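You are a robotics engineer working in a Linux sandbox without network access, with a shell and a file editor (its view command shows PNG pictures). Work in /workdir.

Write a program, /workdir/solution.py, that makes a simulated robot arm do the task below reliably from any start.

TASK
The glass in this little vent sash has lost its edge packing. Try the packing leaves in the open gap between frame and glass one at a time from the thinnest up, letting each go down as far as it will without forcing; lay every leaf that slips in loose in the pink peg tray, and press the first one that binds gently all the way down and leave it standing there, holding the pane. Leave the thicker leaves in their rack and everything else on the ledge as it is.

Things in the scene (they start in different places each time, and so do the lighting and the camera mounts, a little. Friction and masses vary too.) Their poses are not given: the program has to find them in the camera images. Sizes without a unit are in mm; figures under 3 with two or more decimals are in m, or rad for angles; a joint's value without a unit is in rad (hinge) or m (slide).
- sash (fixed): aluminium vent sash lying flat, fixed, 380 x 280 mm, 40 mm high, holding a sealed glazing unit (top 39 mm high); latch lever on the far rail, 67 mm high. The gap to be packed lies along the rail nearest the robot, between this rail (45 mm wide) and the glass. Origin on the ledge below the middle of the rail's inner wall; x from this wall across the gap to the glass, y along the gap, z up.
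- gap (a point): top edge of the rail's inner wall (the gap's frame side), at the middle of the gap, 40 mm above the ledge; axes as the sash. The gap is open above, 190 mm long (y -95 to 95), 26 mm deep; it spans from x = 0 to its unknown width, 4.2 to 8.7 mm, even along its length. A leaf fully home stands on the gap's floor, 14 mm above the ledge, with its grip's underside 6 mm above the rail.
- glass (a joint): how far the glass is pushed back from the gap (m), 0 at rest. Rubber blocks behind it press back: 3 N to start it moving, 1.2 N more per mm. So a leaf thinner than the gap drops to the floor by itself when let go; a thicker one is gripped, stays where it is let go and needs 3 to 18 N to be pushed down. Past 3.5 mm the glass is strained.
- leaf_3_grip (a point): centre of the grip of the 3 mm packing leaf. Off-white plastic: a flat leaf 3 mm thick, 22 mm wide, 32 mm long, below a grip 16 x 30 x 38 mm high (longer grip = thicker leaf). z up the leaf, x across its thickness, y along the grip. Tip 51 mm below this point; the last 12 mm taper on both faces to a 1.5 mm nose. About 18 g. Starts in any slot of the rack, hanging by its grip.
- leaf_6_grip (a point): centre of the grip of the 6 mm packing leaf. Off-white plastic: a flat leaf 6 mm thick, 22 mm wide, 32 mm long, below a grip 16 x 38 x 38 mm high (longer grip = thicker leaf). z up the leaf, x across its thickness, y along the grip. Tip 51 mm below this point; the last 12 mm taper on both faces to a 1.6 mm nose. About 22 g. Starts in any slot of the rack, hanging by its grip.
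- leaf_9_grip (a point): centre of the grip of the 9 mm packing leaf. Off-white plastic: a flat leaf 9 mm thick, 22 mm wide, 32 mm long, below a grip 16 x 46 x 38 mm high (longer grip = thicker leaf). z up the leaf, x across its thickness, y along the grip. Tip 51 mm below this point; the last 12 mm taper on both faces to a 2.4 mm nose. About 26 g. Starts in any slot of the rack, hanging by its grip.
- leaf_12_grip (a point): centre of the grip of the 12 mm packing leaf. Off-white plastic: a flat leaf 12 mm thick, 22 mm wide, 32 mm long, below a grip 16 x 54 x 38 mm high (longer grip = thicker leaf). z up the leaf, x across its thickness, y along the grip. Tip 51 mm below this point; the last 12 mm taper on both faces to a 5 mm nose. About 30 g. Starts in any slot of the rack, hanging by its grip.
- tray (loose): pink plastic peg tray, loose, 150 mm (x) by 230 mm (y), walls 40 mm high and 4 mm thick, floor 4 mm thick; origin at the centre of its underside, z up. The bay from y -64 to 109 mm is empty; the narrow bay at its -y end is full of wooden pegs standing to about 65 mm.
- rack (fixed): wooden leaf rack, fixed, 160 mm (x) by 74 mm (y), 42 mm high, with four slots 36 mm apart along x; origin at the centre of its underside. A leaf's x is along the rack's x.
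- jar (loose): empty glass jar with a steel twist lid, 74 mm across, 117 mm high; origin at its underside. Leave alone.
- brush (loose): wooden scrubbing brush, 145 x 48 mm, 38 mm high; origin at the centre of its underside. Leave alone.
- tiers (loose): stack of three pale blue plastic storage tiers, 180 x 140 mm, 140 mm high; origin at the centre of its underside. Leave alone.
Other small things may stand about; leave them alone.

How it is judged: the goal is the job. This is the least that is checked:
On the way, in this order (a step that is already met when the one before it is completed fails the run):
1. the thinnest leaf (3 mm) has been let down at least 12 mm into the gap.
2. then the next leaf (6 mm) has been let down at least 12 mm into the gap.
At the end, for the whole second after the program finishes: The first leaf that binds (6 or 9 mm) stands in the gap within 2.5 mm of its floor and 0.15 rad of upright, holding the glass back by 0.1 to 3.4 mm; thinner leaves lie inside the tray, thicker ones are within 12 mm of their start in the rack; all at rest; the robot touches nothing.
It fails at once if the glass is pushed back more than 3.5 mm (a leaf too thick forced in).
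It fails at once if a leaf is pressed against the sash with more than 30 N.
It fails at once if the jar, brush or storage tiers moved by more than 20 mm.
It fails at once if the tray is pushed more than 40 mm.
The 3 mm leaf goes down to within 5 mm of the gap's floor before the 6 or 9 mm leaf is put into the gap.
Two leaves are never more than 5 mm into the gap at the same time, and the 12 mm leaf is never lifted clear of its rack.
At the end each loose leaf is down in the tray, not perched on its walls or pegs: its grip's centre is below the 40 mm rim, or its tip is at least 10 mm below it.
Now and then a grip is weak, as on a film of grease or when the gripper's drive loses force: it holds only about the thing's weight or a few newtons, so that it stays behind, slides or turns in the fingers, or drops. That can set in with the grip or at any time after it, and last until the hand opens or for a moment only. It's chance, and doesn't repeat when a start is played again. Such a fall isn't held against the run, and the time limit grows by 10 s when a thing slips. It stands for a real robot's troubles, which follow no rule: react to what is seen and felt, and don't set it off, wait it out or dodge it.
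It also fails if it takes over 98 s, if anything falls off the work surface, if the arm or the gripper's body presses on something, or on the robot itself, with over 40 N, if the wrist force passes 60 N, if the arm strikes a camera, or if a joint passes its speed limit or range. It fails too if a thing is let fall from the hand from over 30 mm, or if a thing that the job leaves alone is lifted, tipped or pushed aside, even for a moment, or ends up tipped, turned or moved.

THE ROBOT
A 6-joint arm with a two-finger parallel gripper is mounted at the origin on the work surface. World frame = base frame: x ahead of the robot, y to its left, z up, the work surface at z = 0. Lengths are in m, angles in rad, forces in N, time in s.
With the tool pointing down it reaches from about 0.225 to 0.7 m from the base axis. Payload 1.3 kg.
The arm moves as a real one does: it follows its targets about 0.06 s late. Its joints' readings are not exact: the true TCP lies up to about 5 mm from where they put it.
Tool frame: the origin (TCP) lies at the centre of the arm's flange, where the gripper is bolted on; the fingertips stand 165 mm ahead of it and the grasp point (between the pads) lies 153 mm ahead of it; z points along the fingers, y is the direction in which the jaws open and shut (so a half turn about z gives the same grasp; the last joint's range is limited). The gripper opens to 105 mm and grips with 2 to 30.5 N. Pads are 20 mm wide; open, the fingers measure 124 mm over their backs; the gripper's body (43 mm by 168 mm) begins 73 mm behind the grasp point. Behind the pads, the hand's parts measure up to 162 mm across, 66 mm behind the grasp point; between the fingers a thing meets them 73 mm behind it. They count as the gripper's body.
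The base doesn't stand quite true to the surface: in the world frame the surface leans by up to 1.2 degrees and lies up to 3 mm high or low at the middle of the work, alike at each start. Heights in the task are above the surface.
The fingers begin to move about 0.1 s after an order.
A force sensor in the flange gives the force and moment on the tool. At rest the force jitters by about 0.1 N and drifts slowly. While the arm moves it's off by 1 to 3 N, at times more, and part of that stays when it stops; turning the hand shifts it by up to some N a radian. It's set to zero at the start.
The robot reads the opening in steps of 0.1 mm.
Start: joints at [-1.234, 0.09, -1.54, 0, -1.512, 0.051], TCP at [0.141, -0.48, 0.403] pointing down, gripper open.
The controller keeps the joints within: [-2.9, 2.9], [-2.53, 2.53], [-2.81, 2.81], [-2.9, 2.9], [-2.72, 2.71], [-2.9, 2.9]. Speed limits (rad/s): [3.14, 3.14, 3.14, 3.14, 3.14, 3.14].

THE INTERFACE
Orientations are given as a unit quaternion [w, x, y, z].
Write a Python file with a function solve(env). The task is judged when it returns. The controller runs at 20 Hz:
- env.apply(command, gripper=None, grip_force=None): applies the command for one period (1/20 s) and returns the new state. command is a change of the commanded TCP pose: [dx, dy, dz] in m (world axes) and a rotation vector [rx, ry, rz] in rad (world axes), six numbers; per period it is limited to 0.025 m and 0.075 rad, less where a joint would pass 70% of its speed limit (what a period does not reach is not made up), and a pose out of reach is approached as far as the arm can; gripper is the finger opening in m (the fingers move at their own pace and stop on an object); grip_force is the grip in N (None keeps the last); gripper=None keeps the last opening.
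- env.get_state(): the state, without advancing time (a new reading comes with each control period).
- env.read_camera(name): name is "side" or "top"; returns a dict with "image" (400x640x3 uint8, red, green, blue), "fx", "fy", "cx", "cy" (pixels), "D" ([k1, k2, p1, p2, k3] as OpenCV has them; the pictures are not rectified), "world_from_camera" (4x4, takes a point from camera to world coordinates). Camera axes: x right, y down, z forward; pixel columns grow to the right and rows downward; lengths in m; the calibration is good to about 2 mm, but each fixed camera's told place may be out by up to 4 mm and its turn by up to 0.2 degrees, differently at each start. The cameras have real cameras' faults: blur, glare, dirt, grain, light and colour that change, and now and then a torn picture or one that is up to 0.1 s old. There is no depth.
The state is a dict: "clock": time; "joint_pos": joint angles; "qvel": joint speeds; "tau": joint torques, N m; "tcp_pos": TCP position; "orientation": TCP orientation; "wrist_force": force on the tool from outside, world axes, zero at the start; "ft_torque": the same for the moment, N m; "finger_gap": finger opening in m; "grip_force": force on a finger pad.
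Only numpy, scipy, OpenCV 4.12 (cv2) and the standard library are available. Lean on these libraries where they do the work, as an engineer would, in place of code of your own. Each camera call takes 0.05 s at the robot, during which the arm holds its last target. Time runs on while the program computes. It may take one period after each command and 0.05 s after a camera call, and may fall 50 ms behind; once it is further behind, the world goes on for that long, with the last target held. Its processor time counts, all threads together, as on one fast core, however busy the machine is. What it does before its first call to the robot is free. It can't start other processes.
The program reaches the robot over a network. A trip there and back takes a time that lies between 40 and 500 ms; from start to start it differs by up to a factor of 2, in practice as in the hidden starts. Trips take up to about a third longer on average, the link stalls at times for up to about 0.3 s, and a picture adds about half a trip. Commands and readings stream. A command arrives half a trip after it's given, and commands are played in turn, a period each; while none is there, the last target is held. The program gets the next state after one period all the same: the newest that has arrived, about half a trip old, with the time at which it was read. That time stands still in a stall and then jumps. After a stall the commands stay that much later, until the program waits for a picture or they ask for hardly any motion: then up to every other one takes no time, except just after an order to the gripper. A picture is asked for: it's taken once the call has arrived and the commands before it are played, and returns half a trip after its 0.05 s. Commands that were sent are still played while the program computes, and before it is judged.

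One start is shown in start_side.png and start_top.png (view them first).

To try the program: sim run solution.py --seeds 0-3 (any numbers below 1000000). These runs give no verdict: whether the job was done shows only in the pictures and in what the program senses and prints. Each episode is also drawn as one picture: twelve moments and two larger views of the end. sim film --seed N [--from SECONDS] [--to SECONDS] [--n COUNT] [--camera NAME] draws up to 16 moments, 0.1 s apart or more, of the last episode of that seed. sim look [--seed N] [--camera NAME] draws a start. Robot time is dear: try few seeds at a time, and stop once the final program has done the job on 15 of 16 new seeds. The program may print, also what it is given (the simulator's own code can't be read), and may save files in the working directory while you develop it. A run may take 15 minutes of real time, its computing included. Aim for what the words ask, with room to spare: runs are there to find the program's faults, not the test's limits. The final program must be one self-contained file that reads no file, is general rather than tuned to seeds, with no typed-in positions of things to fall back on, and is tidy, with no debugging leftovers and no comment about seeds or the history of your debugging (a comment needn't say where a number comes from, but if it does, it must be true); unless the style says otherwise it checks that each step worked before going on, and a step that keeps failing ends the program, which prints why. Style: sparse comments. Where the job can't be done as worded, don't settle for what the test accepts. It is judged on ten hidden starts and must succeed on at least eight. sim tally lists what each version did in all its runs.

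View /workdir/start_side.png

View /workdir/start_top.png

```bash
cd /workdir; ls -la; sim --help; sim run --help; sim look --help; sim film --help; nproc; python3 -V
```

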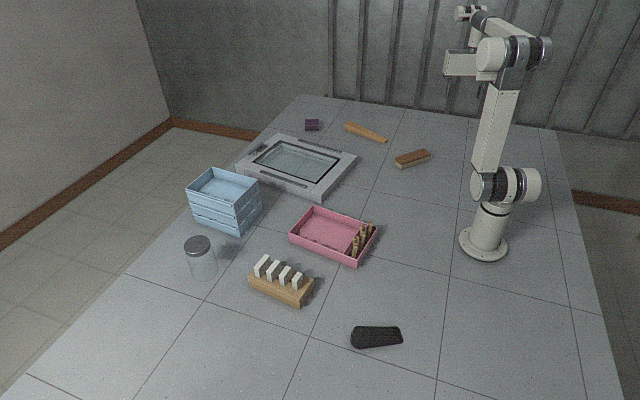

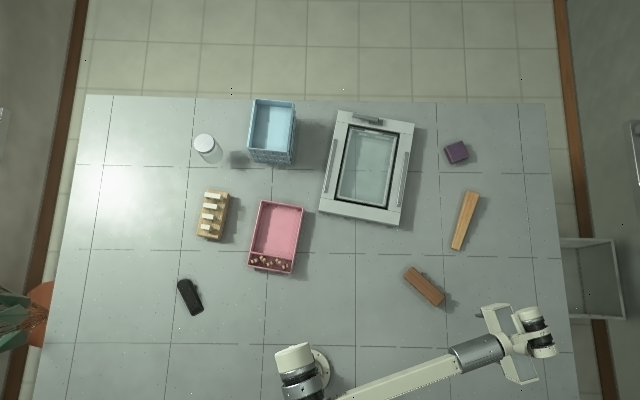

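```text
total 772
drwxr-xr-x  3 agent agent   4096 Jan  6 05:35 .
drwxr-xr-x 23 root  root    4096 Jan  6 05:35 ..
drwxr-xr-x  2 agent agent   4096 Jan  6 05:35 pics
-rw-r--r--  1 agent agent 521865 Jan  1  1970 start_side.png
-rw-r--r--  1 agent agent 252773 Jan  1  1970 start_top.png
usage: sim [-h] {run,look,film,tally} ...

positional arguments:
  {run,look,film,tally}

options:
  -h, --help            show this help message and exit
usage: sim run [-h] [--seeds SEEDS] [--film] program

positional arguments:
  program

options:
  -h, --help     show this help message and exit
  --seeds SEEDS
  --film
usage: sim look [-h] [--seed SEED] [--camera CAMERA]

options:
  -h, --help       show this help message and exit
  --seed SEED
  --camera CAMERA
usage: sim film [-h] [--seed SEED] [--from START] [--to STOP] [--n N]
                [--camera CAMERA]

options:
  -h, --help       show this help message and exit
  --seed SEED
  --from START
  --to STOP
  --n N
  --camera CAMERA
4
Python 3.13.15
```

```bash
cd /workdir; for s in 0 1 2; do sim look --seed $s; done; sim look --seed 1 --camera top; ls -la pics; sim tally; python3 -c "import cv2,scipy,numpy;print(cv2.__version__,scipy.__version__,numpy.__version__)"; pip list 2>/dev/null
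```

```bash
cd /workdir; python3 -c "
import cv2
a=cv2.imread('start_top.png');b=cv2.imread('start_side.png')
cv2.imwrite('/tmp/a.png',cv2.resize(a[90:290,170:440],None,fx=5,fy=5,interpolation=cv2.INTER_CUBIC))
cv2.imwrite('/tmp/b.png',cv2.resize(b[120:320,170:400],None,fx=5,fy=5,interpolation=cv2.INTER_CUBIC))
"
```

View /tmp/a.png

View /tmp/b.png

```text
picture: /workdir/pics/look_1.png
picture: /workdir/pics/look_2.png
picture: /workdir/pics/look_3.png
picture: /workdir/pics/look_4.png
total 1332
drwxr-xr-x 2 agent agent   4096 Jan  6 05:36 .
drwxr-xr-x 3 agent agent   4096 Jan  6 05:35 ..
-rw-r--r-- 1 agent agent 362266 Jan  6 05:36 look_1.png
-rw-r--r-- 1 agent agent 347700 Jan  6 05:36 look_2.png
-rw-r--r-- 1 agent agent 363791 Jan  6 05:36 look_3.png
-rw-r--r-- 1 agent agent 276572 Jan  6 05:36 look_4.png
no runs yet
4.12.0 1.16.1 2.3.5
```

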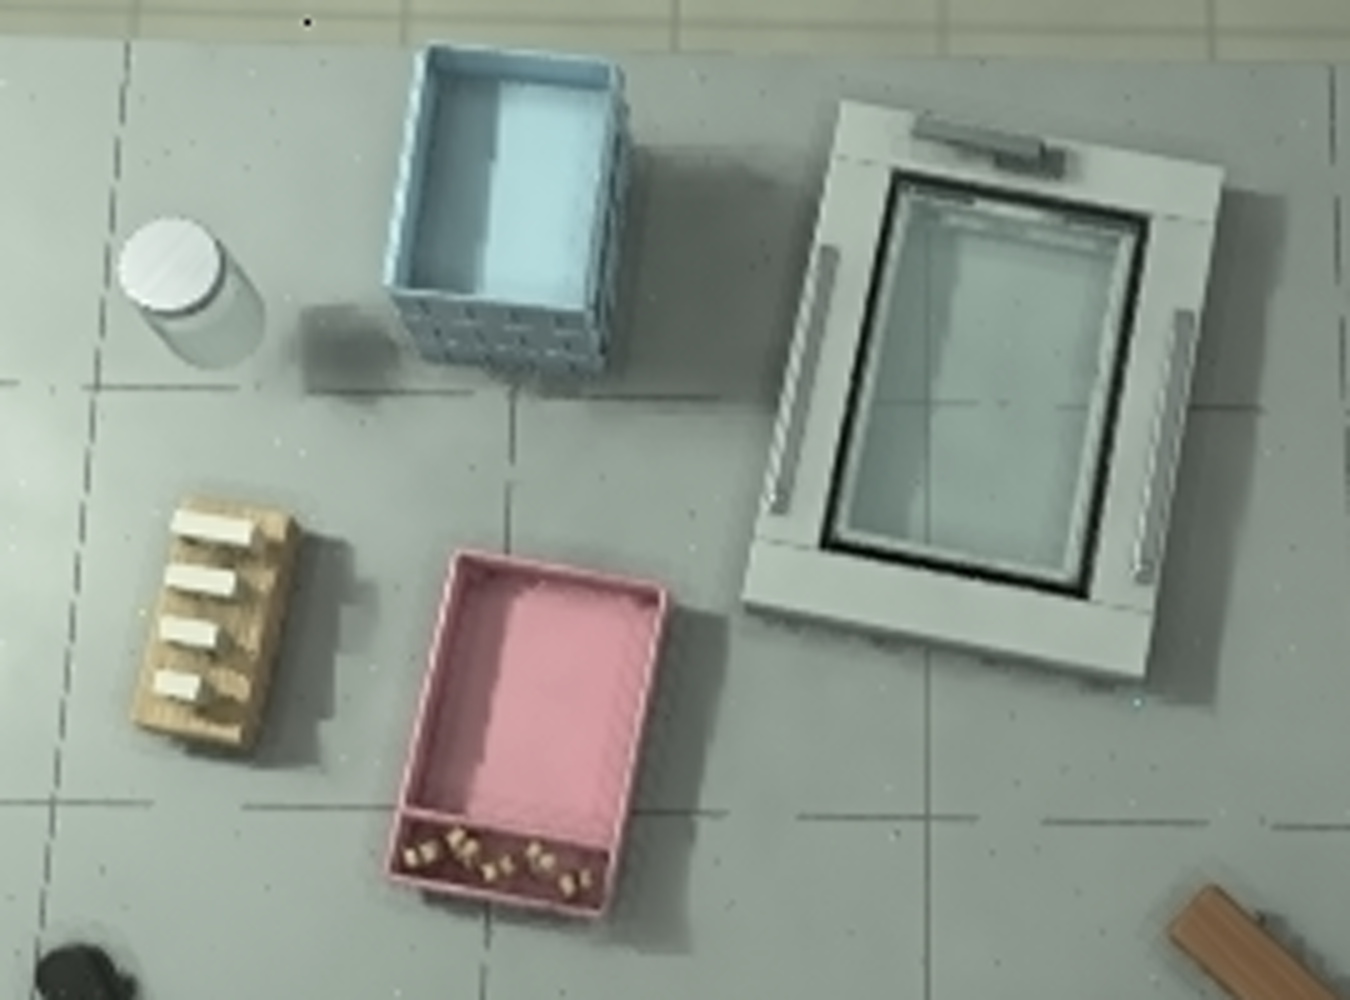

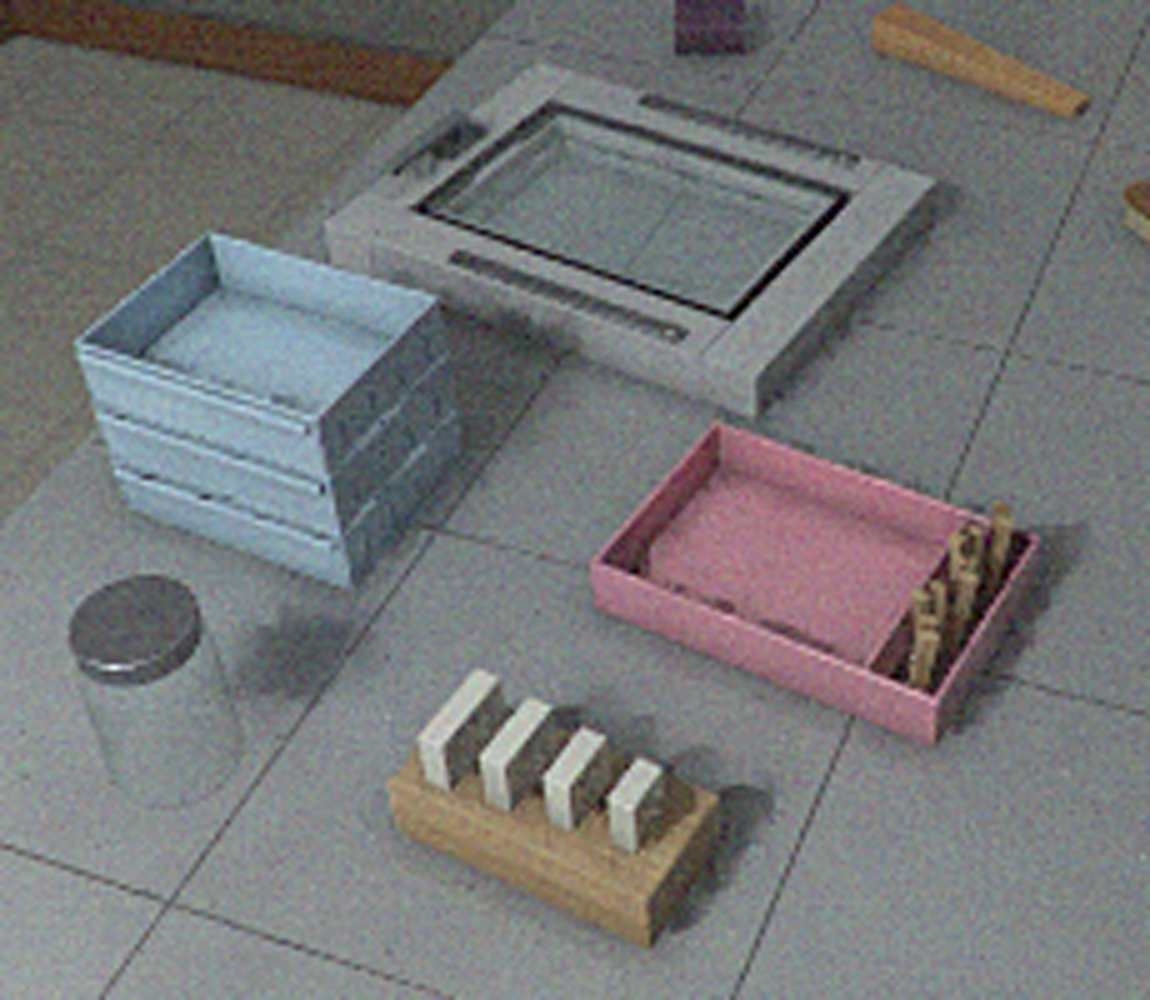

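View /workdir/pics/look_1.png

View /workdir/pics/look_3.png

View /workdir/pics/look_4.png

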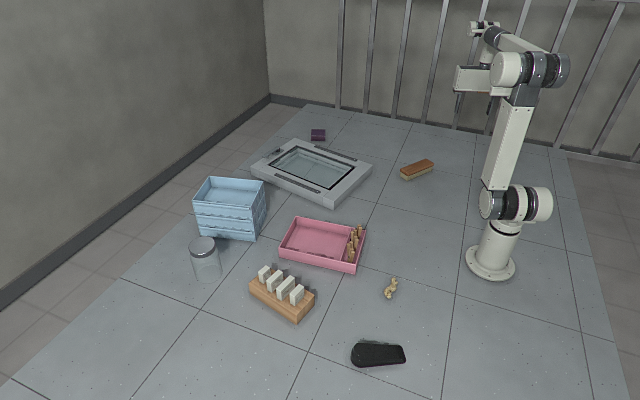

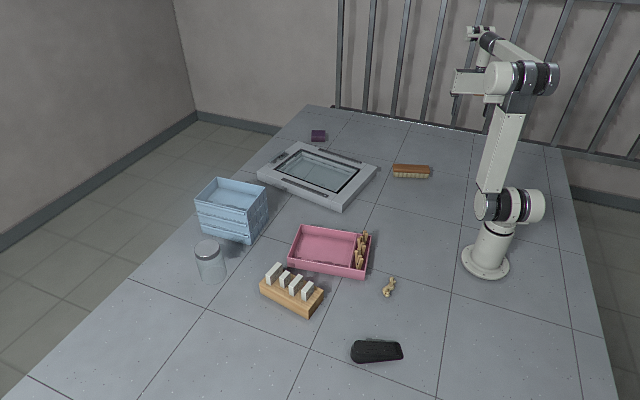

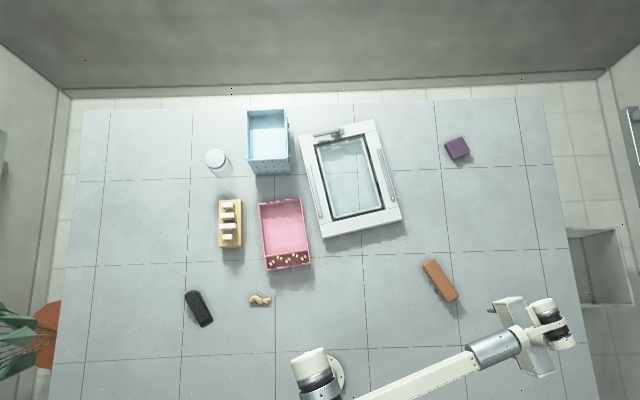

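```bash
mkdir -p /workdir/dev/data; cd /workdir; cat > dev/cap.py <<'E'
import numpy as np, pickle, time, os
def solve(env):
    s=env.get_state(); t0=s['clock']
    out={'top':[],'side':[],'s':s}
    ts=[]
    for i in range(3):
        for c in ('top','side'):
            out[c].append(env.read_camera(c)); ts.append(round(env.get_state()['clock'],2))
    s=env.apply([0]*6); z0=s['tcp_pos'][2]; 
    L=[]
    for i in range(14):
        s=env.apply([0,0,0.002 if i==0 else 0,0,0,0]); L.append((round(s['clock'],2),round((s['tcp_pos'][2]-z0)*1e3,2)))
    n=len([f for f in os.listdir('dev/data') if f.startswith('cap')])
    import hashlib
    h=hashlib.md5(out['top'][0]['world_from_camera'].tobytes()).hexdigest()[:6]
    pickle.dump(out,open(f'dev/data/cap_{h}.pkl','wb'))
    print(h,ts,L)
    print({k:v for k,v in out['top'][0].items() if k!='image'},{k:v for k,v in out['side'][0].items() if k!='image'},s)
E
time sim run dev/cap.py --seeds 0-1; ls dev/data
```

```text
seed 0: ran (3.25 s)
  peaks (forces smoothed over 0.04 s; joint_speed as a share of its limit): {'wrist_N': 0.26, 'joint_speed': 0.02}
  printed:
    9f10bf [0.13, 0.36, 0.54, 0.69, 0.92, 1.08] [(1.19, np.float64(0.01)), (1.23, np.float64(-0.01)), (1.28, np.float64(0.01)), (1.33, np.float64(0.49)), (1.39, np.float64(1.02)), (1.43, np.float64(1.25)), (1.5, np.float64(1.61)), (1.53, np.float64(1.77)), (1.59, np.float64(2.07)), (1.65, np.float64(2.36)), (1.69, np.float64(2.62)), (1.74, np.float64(2.89)), (1.79, np.float64(3.06)), (1.85, np.float64(3.16))]
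    {'fx': 393.3, 'fy': 393.3, 'cx': 324.5, 'cy': 206.6, 'D': array([0.0516, 0.    , 0.    , 0.    , 0.    ]), 'world_from_camera': array([[-0.02074239, -0.97283798,  0.23055591,  0.23786257],
           [-0.99976146,  0.02176048,  0.00187365, -0.03651939],
           [-0.00683976, -0.23046204, -0.97305728,  1.32723377],
           [ 0.        ,  0.        ,  0.        ,  1.        ]])} {'fx': 366.18, 'fy': 366.23, 'cx': 321.49, 'cy': 195.12, 'D': array([-0.03299,  0.0374 ,  0.00034, -0.00014, -0.01302]), 'world_from_camera': array([[-0.92766568, -0.23299335,  0.29180555,  0.18738775],
           [-0.37334096,  0.56349229, -0.73694842,  0.85495715],
           [ 0.00727391, -0.79258472, -0.60971842,  0.79858771],
           [ 0.        ,  0.        ,  0.        ,  1.        ]])} {'clock': 1.85, 'joint_pos': array([-1.23449856e+00,  9.00264713e-02, -1.53614595e+00,  1.30236333e-04,
           -1.51565282e+00,  5.04991141e-02]), 'qvel': array([ 6.31533893e-05, -1.54988903e-03,  1.72195697e-03,  6.19684973e-04,
           -1.68424104e-03,  2.48948636e-04]), 'tau': array([-7.43814442e-02, -1.39965319e+01,  1.01708543e+01, -5.08948865e-01,
           -4.89053151e-01, -1.38367761e-02]), 'tcp_pos': array([ 0.14097226, -0.47967411,  0.40505198]), 'orientation': array([-1.18846545e-04,  8.00598800e-01, -5.99200754e-01, -6.02185315e-05]), 'wrist_force': array([ 0.38967795,  0.75888769, -0.86426063]), 'ft_torque': array([0.02409878, 0.00079724, 0.00981962]), 'grip_force': 0.0, 'finger_gap': 0.105056}
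seed 1: ran (3.53 s)
  peaks (forces smoothed over 0.04 s; joint_speed as a share of its limit): {'wrist_N': 0.26, 'joint_speed': 0.02}
  printed:
    cfbb6e [0.17, 0.39, 0.62, 0.85, 1.07, 1.31] [(1.43, np.float64(-0.0)), (1.45, np.float64(0.02)), (1.5, np.float64(0.0)), (1.54, np.float64(0.01)), (1.62, np.float64(0.76)), (1.68, np.float64(1.17)), (1.72, np.float64(1.39)), (1.77, np.float64(1.7)), (1.82, np.float64(1.94)), (1.88, np.float64(2.17)), (1.92, np.float64(2.43)), (1.98, np.float64(2.77)), (2.01, np.float64(2.91)), (2.07, np.float64(3.09))]
    {'fx': 393.3, 'fy': 393.3, 'cx': 324.5, 'cy': 206.6, 'D': array([0.0516, 0.    , 0.    , 0.    , 0.    ]), 'world_from_camera': array([[-0.03645624, -0.97084881,  0.23690405,  0.2226985 ],
           [-0.99924554,  0.03859029,  0.00437565, -0.02680486],
           [-0.01339029, -0.23656579, -0.9715232 ,  1.34983782],
           [ 0.        ,  0.        ,  0.        ,  1.        ]])} {'fx': 366.18, 'fy': 366.23, 'cx': 321.49, 'cy': 195.12, 'D': array([-0.03299,  0.0374 ,  0.00034, -0.00014, -0.01302]), 'world_from_camera': array([[-0.93771997, -0.19514903,  0.28739887,  0.18681601],
           [-0.34648147,  0.5852494 , -0.73309872,  0.86942924],
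           [-0.02513651, -0.78701969, -0.61641557,  0.81282868],
           [ 0.        ,  0.        ,  0.        ,  1.        ]])} {'clock': 2.0667, 'joint_pos': array([-1.23450087e+00,  9.00623438e-02, -1.53624704e+00,  1.31480393e-04,
           -1.51567313e+00,  5.04846842e-02]), 'qvel': array([-0.00029955, -0.00140637,  0.00180385,  0.00062031, -0.00067807,
           -0.00031908]), 'tau': array([ -0.0372115 , -13.93142207,  10.16064828,  -0.45233613,
            -0.43775226,   0.03814851]), 'tcp_pos': array([ 0.14096777, -0.47966433,  0.40498654]), 'orientation': array([-1.63245367e-04,  8.00602397e-01, -5.99195927e-01, -1.25127881e-04]), 'wrist_force': array([-0.2592394 ,  0.45102766, -0.13556701]), 'ft_torque': array([ 0.00680789,  0.00215669, -0.00242659]), 'grip_force': 0.0, 'finger_gap': 0.105056}
seed 0 drawn, picture: /workdir/pics/film_2_0.png
seed 1 drawn, picture: /workdir/pics/film_2_1.png
2 run
cap_9f10bf.pkl
cap_cfbb6e.pkl

real	0m6.288s
user	0m0.025s
sys	0m0.011s
```

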